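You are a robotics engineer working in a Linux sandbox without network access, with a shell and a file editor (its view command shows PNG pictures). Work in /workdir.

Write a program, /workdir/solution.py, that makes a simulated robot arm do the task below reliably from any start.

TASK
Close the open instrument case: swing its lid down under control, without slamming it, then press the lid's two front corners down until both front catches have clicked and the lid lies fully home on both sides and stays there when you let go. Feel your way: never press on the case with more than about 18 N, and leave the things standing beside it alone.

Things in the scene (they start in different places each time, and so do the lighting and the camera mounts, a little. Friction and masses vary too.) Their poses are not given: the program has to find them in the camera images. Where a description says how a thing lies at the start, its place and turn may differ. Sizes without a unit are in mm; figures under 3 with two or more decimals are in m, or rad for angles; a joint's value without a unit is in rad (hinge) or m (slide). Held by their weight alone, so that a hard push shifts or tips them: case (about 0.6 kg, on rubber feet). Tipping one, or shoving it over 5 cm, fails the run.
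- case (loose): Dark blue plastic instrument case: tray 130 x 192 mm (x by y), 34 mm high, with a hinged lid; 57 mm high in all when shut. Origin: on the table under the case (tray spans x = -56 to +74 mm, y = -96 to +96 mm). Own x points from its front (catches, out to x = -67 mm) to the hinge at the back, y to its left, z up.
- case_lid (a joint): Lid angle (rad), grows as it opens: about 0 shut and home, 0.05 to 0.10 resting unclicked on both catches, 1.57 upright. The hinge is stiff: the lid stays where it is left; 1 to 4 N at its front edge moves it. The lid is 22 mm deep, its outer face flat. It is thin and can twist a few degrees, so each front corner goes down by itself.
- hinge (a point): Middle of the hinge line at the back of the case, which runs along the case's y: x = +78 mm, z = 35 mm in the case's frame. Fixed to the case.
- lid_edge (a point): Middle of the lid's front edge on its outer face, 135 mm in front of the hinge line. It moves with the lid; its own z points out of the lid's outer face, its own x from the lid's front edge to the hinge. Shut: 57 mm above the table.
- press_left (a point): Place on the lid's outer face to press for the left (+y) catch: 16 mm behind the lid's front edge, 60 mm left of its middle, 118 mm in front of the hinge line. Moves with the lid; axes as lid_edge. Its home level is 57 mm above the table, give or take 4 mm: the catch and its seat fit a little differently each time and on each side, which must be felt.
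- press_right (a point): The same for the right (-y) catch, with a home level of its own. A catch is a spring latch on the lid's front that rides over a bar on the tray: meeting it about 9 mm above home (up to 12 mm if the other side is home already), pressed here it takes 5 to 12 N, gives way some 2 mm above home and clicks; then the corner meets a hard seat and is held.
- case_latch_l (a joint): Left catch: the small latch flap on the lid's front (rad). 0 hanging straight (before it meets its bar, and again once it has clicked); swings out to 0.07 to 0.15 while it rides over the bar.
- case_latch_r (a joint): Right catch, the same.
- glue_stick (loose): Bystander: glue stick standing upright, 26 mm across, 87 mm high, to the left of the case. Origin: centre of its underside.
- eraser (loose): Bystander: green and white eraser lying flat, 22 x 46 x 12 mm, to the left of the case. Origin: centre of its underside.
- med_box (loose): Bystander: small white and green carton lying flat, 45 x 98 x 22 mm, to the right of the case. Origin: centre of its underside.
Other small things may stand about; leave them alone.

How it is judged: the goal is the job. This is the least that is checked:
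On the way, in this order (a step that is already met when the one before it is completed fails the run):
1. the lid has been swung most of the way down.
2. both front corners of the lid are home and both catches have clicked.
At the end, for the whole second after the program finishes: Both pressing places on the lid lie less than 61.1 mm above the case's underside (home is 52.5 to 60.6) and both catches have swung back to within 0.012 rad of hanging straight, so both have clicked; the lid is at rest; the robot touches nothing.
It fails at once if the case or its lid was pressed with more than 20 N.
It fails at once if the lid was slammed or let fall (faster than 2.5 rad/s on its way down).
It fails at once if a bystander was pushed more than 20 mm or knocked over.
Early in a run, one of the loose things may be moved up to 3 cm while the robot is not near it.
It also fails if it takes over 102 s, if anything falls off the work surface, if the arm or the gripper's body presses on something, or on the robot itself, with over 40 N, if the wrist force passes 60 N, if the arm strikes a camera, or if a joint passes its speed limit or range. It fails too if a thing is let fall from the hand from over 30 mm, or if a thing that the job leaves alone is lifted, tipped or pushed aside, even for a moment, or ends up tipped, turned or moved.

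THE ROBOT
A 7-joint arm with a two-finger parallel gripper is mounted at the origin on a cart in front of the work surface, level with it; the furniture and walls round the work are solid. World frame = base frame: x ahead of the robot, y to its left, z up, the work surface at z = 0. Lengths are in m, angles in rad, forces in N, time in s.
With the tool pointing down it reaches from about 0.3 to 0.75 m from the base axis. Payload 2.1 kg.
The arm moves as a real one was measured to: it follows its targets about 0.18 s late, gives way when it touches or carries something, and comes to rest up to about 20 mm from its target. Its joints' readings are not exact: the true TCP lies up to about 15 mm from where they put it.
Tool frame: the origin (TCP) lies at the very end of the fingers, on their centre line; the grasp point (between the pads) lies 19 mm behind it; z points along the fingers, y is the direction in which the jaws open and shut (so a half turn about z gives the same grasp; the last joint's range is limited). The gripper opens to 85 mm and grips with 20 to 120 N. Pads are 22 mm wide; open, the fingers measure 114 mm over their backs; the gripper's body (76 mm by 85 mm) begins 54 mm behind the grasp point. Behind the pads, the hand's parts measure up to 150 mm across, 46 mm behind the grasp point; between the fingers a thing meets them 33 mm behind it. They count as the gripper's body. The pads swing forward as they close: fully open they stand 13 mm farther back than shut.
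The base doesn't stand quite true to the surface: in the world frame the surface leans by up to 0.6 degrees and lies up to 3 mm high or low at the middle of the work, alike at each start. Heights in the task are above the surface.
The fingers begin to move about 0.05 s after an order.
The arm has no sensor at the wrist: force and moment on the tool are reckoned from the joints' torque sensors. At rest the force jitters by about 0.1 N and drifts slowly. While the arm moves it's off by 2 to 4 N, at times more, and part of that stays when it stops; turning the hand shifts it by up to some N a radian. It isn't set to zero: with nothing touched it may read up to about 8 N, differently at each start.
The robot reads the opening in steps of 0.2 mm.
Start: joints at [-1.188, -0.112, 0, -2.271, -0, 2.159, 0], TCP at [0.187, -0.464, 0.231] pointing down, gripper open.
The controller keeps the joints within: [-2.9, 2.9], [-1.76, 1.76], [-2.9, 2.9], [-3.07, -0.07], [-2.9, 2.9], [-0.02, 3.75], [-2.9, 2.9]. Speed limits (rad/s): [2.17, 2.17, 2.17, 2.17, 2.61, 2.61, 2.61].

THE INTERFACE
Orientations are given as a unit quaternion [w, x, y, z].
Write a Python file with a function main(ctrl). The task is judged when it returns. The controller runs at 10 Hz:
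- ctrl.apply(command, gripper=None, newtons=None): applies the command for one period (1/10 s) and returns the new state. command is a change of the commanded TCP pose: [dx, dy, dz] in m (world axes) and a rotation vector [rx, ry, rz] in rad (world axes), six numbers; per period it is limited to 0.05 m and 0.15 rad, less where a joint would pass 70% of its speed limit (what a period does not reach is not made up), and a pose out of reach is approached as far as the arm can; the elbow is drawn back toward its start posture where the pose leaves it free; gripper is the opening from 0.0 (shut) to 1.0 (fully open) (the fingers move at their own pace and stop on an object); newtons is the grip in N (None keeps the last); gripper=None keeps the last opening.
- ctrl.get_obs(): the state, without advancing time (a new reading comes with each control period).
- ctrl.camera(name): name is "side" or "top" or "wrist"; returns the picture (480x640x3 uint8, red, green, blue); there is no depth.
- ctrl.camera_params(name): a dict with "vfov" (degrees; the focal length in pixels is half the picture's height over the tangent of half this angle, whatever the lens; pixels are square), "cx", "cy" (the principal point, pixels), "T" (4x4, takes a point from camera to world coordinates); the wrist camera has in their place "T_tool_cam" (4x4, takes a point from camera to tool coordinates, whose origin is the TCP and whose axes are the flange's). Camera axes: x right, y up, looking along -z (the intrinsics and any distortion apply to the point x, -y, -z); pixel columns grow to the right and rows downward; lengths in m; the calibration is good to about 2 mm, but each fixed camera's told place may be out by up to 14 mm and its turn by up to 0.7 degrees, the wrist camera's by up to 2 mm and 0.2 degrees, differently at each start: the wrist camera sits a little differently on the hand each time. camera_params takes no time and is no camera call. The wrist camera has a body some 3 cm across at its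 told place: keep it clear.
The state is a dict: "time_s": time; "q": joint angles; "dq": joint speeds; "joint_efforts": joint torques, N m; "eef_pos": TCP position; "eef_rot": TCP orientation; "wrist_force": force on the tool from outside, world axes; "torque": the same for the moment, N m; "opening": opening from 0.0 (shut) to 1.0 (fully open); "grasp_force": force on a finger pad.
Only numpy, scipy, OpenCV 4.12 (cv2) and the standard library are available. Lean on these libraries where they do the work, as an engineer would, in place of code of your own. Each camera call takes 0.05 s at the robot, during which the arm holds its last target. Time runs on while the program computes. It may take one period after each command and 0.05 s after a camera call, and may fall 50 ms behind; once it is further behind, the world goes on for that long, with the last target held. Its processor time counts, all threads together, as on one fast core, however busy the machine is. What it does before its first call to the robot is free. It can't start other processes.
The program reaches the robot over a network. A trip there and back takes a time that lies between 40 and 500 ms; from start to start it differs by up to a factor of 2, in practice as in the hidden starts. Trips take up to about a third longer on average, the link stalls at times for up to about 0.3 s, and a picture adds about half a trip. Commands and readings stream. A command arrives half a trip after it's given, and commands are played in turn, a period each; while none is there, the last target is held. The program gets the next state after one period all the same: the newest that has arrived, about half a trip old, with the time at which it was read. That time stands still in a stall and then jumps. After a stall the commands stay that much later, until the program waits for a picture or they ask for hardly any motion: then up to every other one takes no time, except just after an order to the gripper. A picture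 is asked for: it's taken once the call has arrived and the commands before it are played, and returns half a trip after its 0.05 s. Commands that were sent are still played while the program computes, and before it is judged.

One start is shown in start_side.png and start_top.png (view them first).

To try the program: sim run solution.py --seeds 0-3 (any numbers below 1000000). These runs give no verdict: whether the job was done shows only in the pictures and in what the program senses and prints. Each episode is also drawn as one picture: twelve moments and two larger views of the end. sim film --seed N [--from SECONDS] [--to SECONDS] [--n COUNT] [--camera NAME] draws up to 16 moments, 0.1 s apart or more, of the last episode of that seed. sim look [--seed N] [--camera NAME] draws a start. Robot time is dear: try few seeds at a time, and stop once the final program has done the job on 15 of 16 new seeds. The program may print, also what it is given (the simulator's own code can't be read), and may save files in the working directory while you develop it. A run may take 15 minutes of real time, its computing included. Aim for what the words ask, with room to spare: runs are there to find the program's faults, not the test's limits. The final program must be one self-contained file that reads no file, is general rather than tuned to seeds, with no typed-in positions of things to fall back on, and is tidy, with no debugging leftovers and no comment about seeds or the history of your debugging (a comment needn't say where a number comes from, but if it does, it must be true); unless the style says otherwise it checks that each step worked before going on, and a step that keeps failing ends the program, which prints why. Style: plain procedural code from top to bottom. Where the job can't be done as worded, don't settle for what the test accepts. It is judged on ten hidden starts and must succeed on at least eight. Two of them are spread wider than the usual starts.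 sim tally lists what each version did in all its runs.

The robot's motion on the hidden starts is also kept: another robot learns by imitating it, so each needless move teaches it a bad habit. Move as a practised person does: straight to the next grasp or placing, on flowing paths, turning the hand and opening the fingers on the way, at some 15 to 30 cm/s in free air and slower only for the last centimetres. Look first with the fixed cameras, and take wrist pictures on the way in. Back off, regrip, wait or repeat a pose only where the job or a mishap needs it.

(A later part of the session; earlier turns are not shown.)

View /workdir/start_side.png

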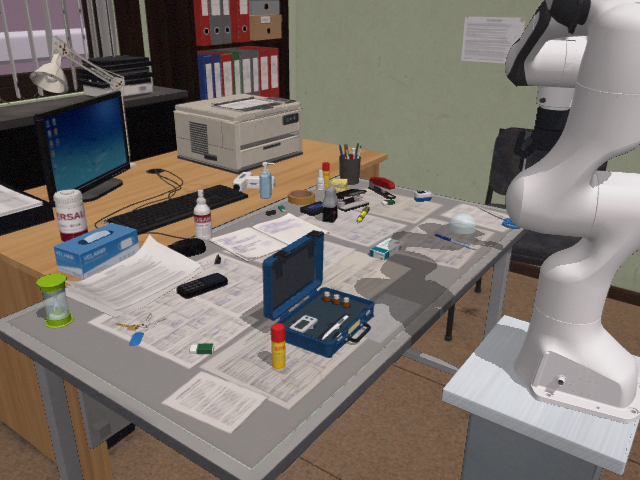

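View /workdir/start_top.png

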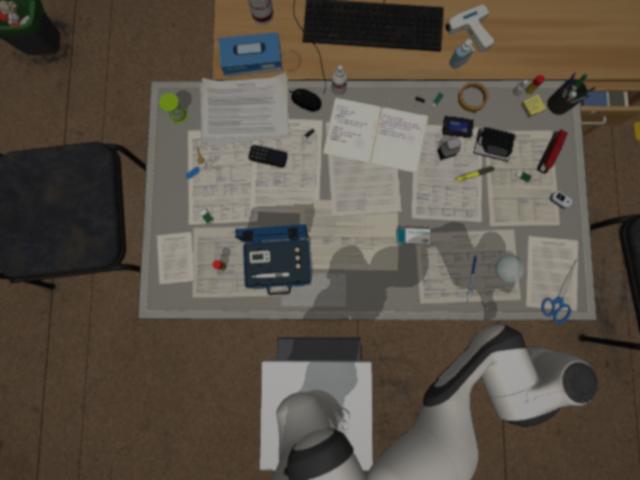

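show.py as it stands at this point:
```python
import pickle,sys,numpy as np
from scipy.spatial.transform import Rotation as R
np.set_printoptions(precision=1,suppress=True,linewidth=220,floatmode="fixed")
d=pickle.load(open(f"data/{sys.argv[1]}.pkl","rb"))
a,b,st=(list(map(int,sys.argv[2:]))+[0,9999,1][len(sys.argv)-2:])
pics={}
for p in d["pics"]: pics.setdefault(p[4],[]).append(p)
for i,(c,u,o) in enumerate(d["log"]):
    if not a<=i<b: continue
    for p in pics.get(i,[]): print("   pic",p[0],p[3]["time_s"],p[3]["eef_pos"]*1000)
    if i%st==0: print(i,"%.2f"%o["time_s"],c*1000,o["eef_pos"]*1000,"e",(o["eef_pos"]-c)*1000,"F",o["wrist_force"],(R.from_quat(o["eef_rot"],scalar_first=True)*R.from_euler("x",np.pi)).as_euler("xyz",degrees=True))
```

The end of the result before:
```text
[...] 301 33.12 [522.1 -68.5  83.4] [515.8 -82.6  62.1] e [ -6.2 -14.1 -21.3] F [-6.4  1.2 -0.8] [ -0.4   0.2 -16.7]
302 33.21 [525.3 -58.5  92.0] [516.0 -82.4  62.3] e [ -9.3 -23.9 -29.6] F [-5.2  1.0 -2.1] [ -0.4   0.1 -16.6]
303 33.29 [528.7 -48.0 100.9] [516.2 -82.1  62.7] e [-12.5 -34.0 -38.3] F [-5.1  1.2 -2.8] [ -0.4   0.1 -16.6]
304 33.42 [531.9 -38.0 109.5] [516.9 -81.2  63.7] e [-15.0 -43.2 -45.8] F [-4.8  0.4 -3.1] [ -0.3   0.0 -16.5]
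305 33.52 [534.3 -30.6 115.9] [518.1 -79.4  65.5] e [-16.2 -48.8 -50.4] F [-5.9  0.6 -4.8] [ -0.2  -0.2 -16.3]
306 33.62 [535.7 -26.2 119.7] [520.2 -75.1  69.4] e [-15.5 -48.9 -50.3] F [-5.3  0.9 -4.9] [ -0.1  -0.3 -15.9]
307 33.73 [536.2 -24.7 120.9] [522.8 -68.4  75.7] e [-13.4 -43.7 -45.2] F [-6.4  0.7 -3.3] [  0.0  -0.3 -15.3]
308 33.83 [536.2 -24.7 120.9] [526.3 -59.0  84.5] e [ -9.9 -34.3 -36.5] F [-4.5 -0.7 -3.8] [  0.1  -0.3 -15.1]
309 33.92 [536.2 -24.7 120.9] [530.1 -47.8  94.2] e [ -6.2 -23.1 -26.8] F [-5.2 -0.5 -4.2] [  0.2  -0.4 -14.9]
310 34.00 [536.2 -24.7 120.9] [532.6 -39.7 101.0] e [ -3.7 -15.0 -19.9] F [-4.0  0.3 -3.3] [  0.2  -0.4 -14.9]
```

View /workdir/pics/film_15_0.png

```bash
cd /workdir; python3 -c "
import pickle,cv2,numpy as np
P=pickle.load(open(f'data/b_0.pkl','rb'))['pics']
L=[cv2.resize(p[1][:330,:,::-1],None,fx=1.5,fy=1.5,interpolation=cv2.INTER_CUBIC) for p in P[3:]]
cv2.imwrite('m.png',np.vstack([np.hstack(L[:2]),np.hstack(L[2:])]))"; python3 show.py b_0 146 178
```

View /workdir/m.png

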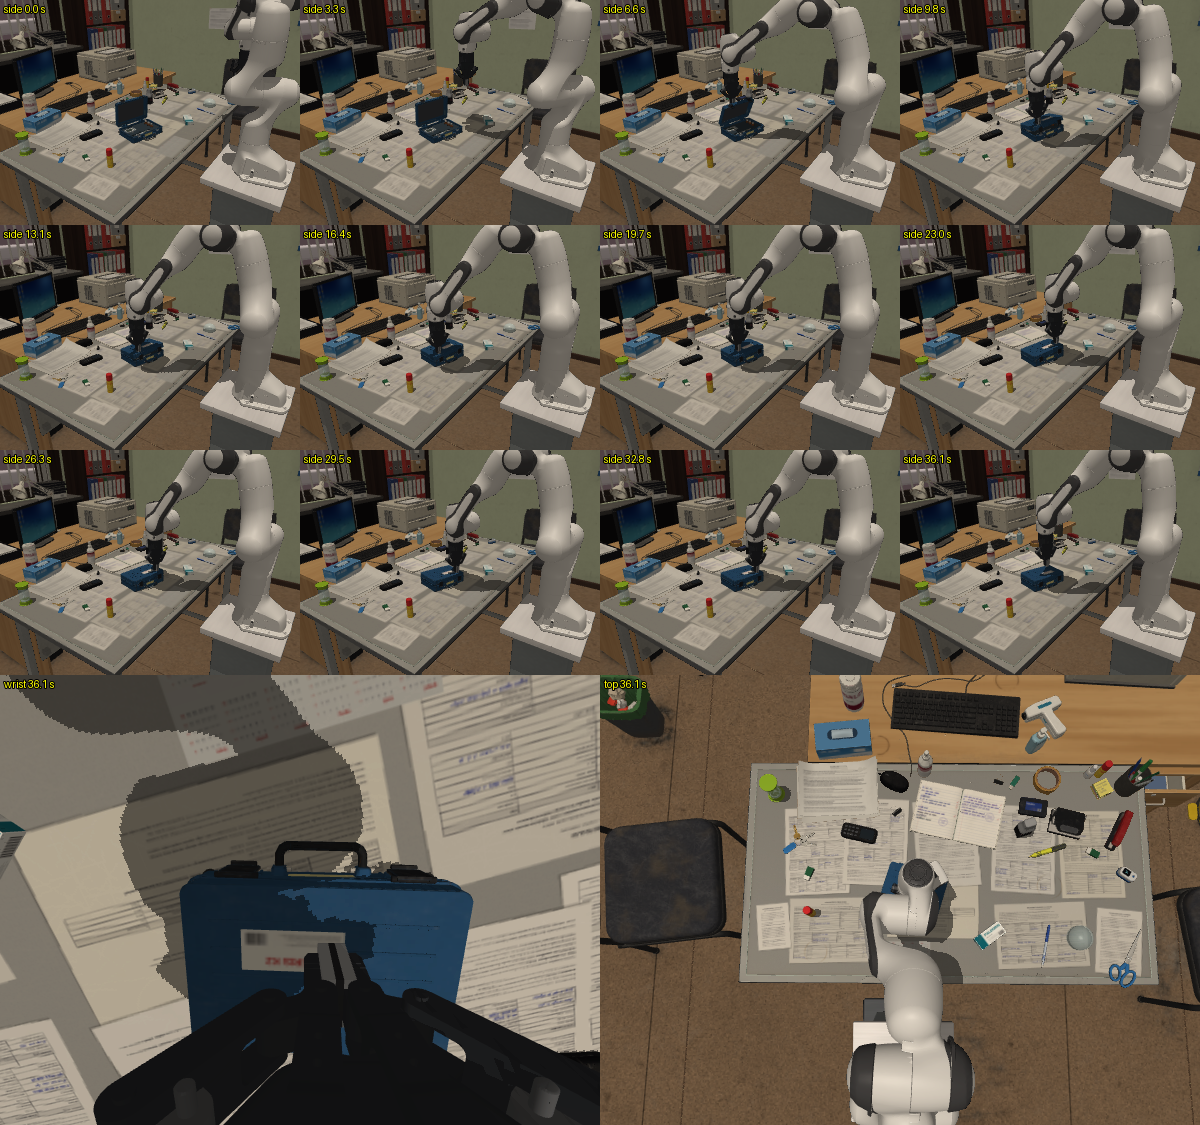

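```text
   pic wrist 17.075 [546.9  32.8  67.7]
146 17.19 [550.4  33.7  56.7] [546.9  32.9  67.7] e [-3.4 -0.8 11.0] F [-9.1  2.1  8.1] [ -0.5   0.4 -15.4]
147 17.29 [550.4  33.7  58.2] [546.9  32.8  67.7] e [-3.5 -0.9  9.5] F [-9.1  1.8  7.9] [ -0.5   0.4 -15.4]
148 17.38 [550.4  33.7  59.7] [546.9  32.8  67.7] e [-3.5 -0.9  8.0] F [-9.0  2.0  8.0] [ -0.5   0.4 -15.4]
149 17.49 [550.4  33.7  61.2] [546.9  32.8  67.7] e [-3.5 -0.9  6.5] F [-9.2  1.9  7.9] [ -0.5   0.4 -15.4]
150 17.57 [550.4  33.7  62.7] [546.9  32.8  67.7] e [-3.5 -0.9  5.0] F [-9.4  1.9  7.8] [ -0.5   0.4 -15.4]
151 17.66 [550.4  33.7  64.2] [546.9  32.8  67.7] e [-3.5 -0.9  3.5] F [-9.3  1.9  7.7] [ -0.5   0.4 -15.4]
152 17.76 [550.4  33.7  65.7] [546.9  32.8  67.7] e [-3.5 -0.9  2.0] F [-9.7  2.2  7.2] [ -0.5   0.4 -15.4]
153 17.89 [550.4  33.7  67.2] [547.0  32.8  67.8] e [-3.4 -0.9  0.6] F [-9.7  2.5  5.9] [ -0.5   0.4 -15.4]
154 17.98 [550.4  33.7  68.7] [547.0  32.8  67.9] e [-3.4 -0.9 -0.8] F [-9.9  2.3  6.2] [ -0.5   0.4 -15.4]
155 18.07 [550.4  33.7  70.2] [547.1  32.8  68.0] e [-3.3 -0.9 -2.2] F [-9.6  2.5  5.6] [ -0.5   0.4 -15.4]
156 18.18 [550.4  33.7  71.7] [547.1  32.8  68.0] e [-3.3 -0.9 -3.7] F [-9.3  2.4  4.4] [ -0.5   0.4 -15.4]
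157 18.29 [550.4  33.7  73.2] [547.1  32.8  68.1] e [-3.3 -0.9 -5.1] F [-9.3  2.2  3.8] [ -0.5   0.4 -15.4]
158 18.38 [550.4  33.7  74.7] [547.1  32.8  68.2] e [-3.3 -0.9 -6.5] F [-9.4  1.5  2.6] [ -0.5   0.4 -15.4]
159 18.48 [550.4  33.7  76.2] [547.1  32.8  68.3] e [-3.3 -0.9 -7.9] F [-8.6  1.1  1.7] [ -0.5   0.4 -15.4]
160 18.59 [550.4  33.7  77.7] [547.2  32.7  68.4] e [-3.2 -1.0 -9.3] F [-6.6  1.3  0.3] [ -0.5   0.4 -15.5]
161 18.69 [550.4  33.7  79.2] [547.2  32.7  68.5] e [ -3.2  -1.0 -10.7] F [-7.0  1.2 -0.4] [ -0.5   0.3 -15.5]
162 18.77 [550.4  33.7  80.7] [547.2  32.7  68.6] e [ -3.2  -1.0 -12.1] F [-5.7  1.5 -2.2] [ -0.5   0.3 -15.5]
163 18.89 [550.4  33.7  82.2] [547.3  32.4  68.8] e [ -3.0  -1.3 -13.4] F [-3.5  0.3 -3.4] [ -0.5   0.3 -15.5]
164 18.99 [550.4  33.7  83.7] [547.5  31.9  69.0] e [ -2.9  -1.8 -14.7] F [-4.1 -0.3 -4.4] [ -0.5   0.3 -15.5]
165 19.09 [550.4  33.7  85.2] [547.8  31.4  69.7] e [ -2.5  -2.3 -15.5] F [-3.5 -0.4 -3.9] [ -0.5   0.2 -15.6]
166 19.14 [550.1  32.6  87.0] [548.1  31.3  70.2] e [ -2.0  -1.2 -16.8] F [-4.5  0.5 -4.0] [ -0.5   0.2 -15.6]
167 19.27 [549.1  29.2  92.3] [549.0  31.3  72.0] e [ -0.2   2.1 -20.3] F [-4.9  1.0 -4.4] [ -0.4  -0.0 -15.6]
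168 19.38 [547.4  23.2 100.6] [549.8  31.4  73.8] e [  2.4   8.2 -26.8] F [-6.4  0.4 -5.2] [ -0.4  -0.2 -15.6]
169 19.48 [545.2  15.2 108.5] [550.4  31.4  75.2] e [  5.3  16.2 -33.3] F [-4.9  0.9 -4.0] [ -0.3  -0.3 -15.6]
170 19.57 [542.4   5.4 114.5] [551.1  31.2  76.5] e [  8.7  25.8 -38.0] F [-3.8  1.4 -3.4] [ -0.3  -0.5 -15.6]
171 19.68 [539.1  -6.3 118.5] [551.5  29.9  79.0] e [ 12.4  36.2 -39.4] F [-5.2  1.0 -2.8] [ -0.3  -0.6 -15.7]
172 19.77 [535.4 -19.3 120.2] [551.1  27.1  83.1] e [ 15.7  46.5 -37.1] F [-5.1  1.0 -4.2] [ -0.4  -0.5 -16.0]
173 19.87 [531.5 -33.2 119.5] [550.6  22.5  89.5] e [ 19.1  55.7 -30.0] F [-5.4  1.2 -5.1] [ -0.5  -0.5 -16.2]
174 19.98 [527.6 -47.1 116.3] [550.1  14.6  98.9] e [ 22.6  61.6 -17.5] F [-4.8  0.8 -3.0] [ -0.7  -0.6 -16.3]
175 20.06 [523.9 -60.2 110.4] [549.7   6.3 105.7] e [25.8 66.4 -4.7] F [-4.0  2.1 -3.9] [ -0.7  -0.6 -16.3]
176 20.19 [521.0 -70.4 102.7] [547.3 -10.6 112.8] e [26.3 59.8 10.2] F [-4.4  1.0 -3.2] [ -0.7  -0.7 -16.4]
177 20.29 [519.2 -76.6  96.4] [543.6 -25.1 114.3] e [24.4 51.6 17.9] F [-4.7  1.2 -2.9] [ -0.8  -0.7 -16.4]
```

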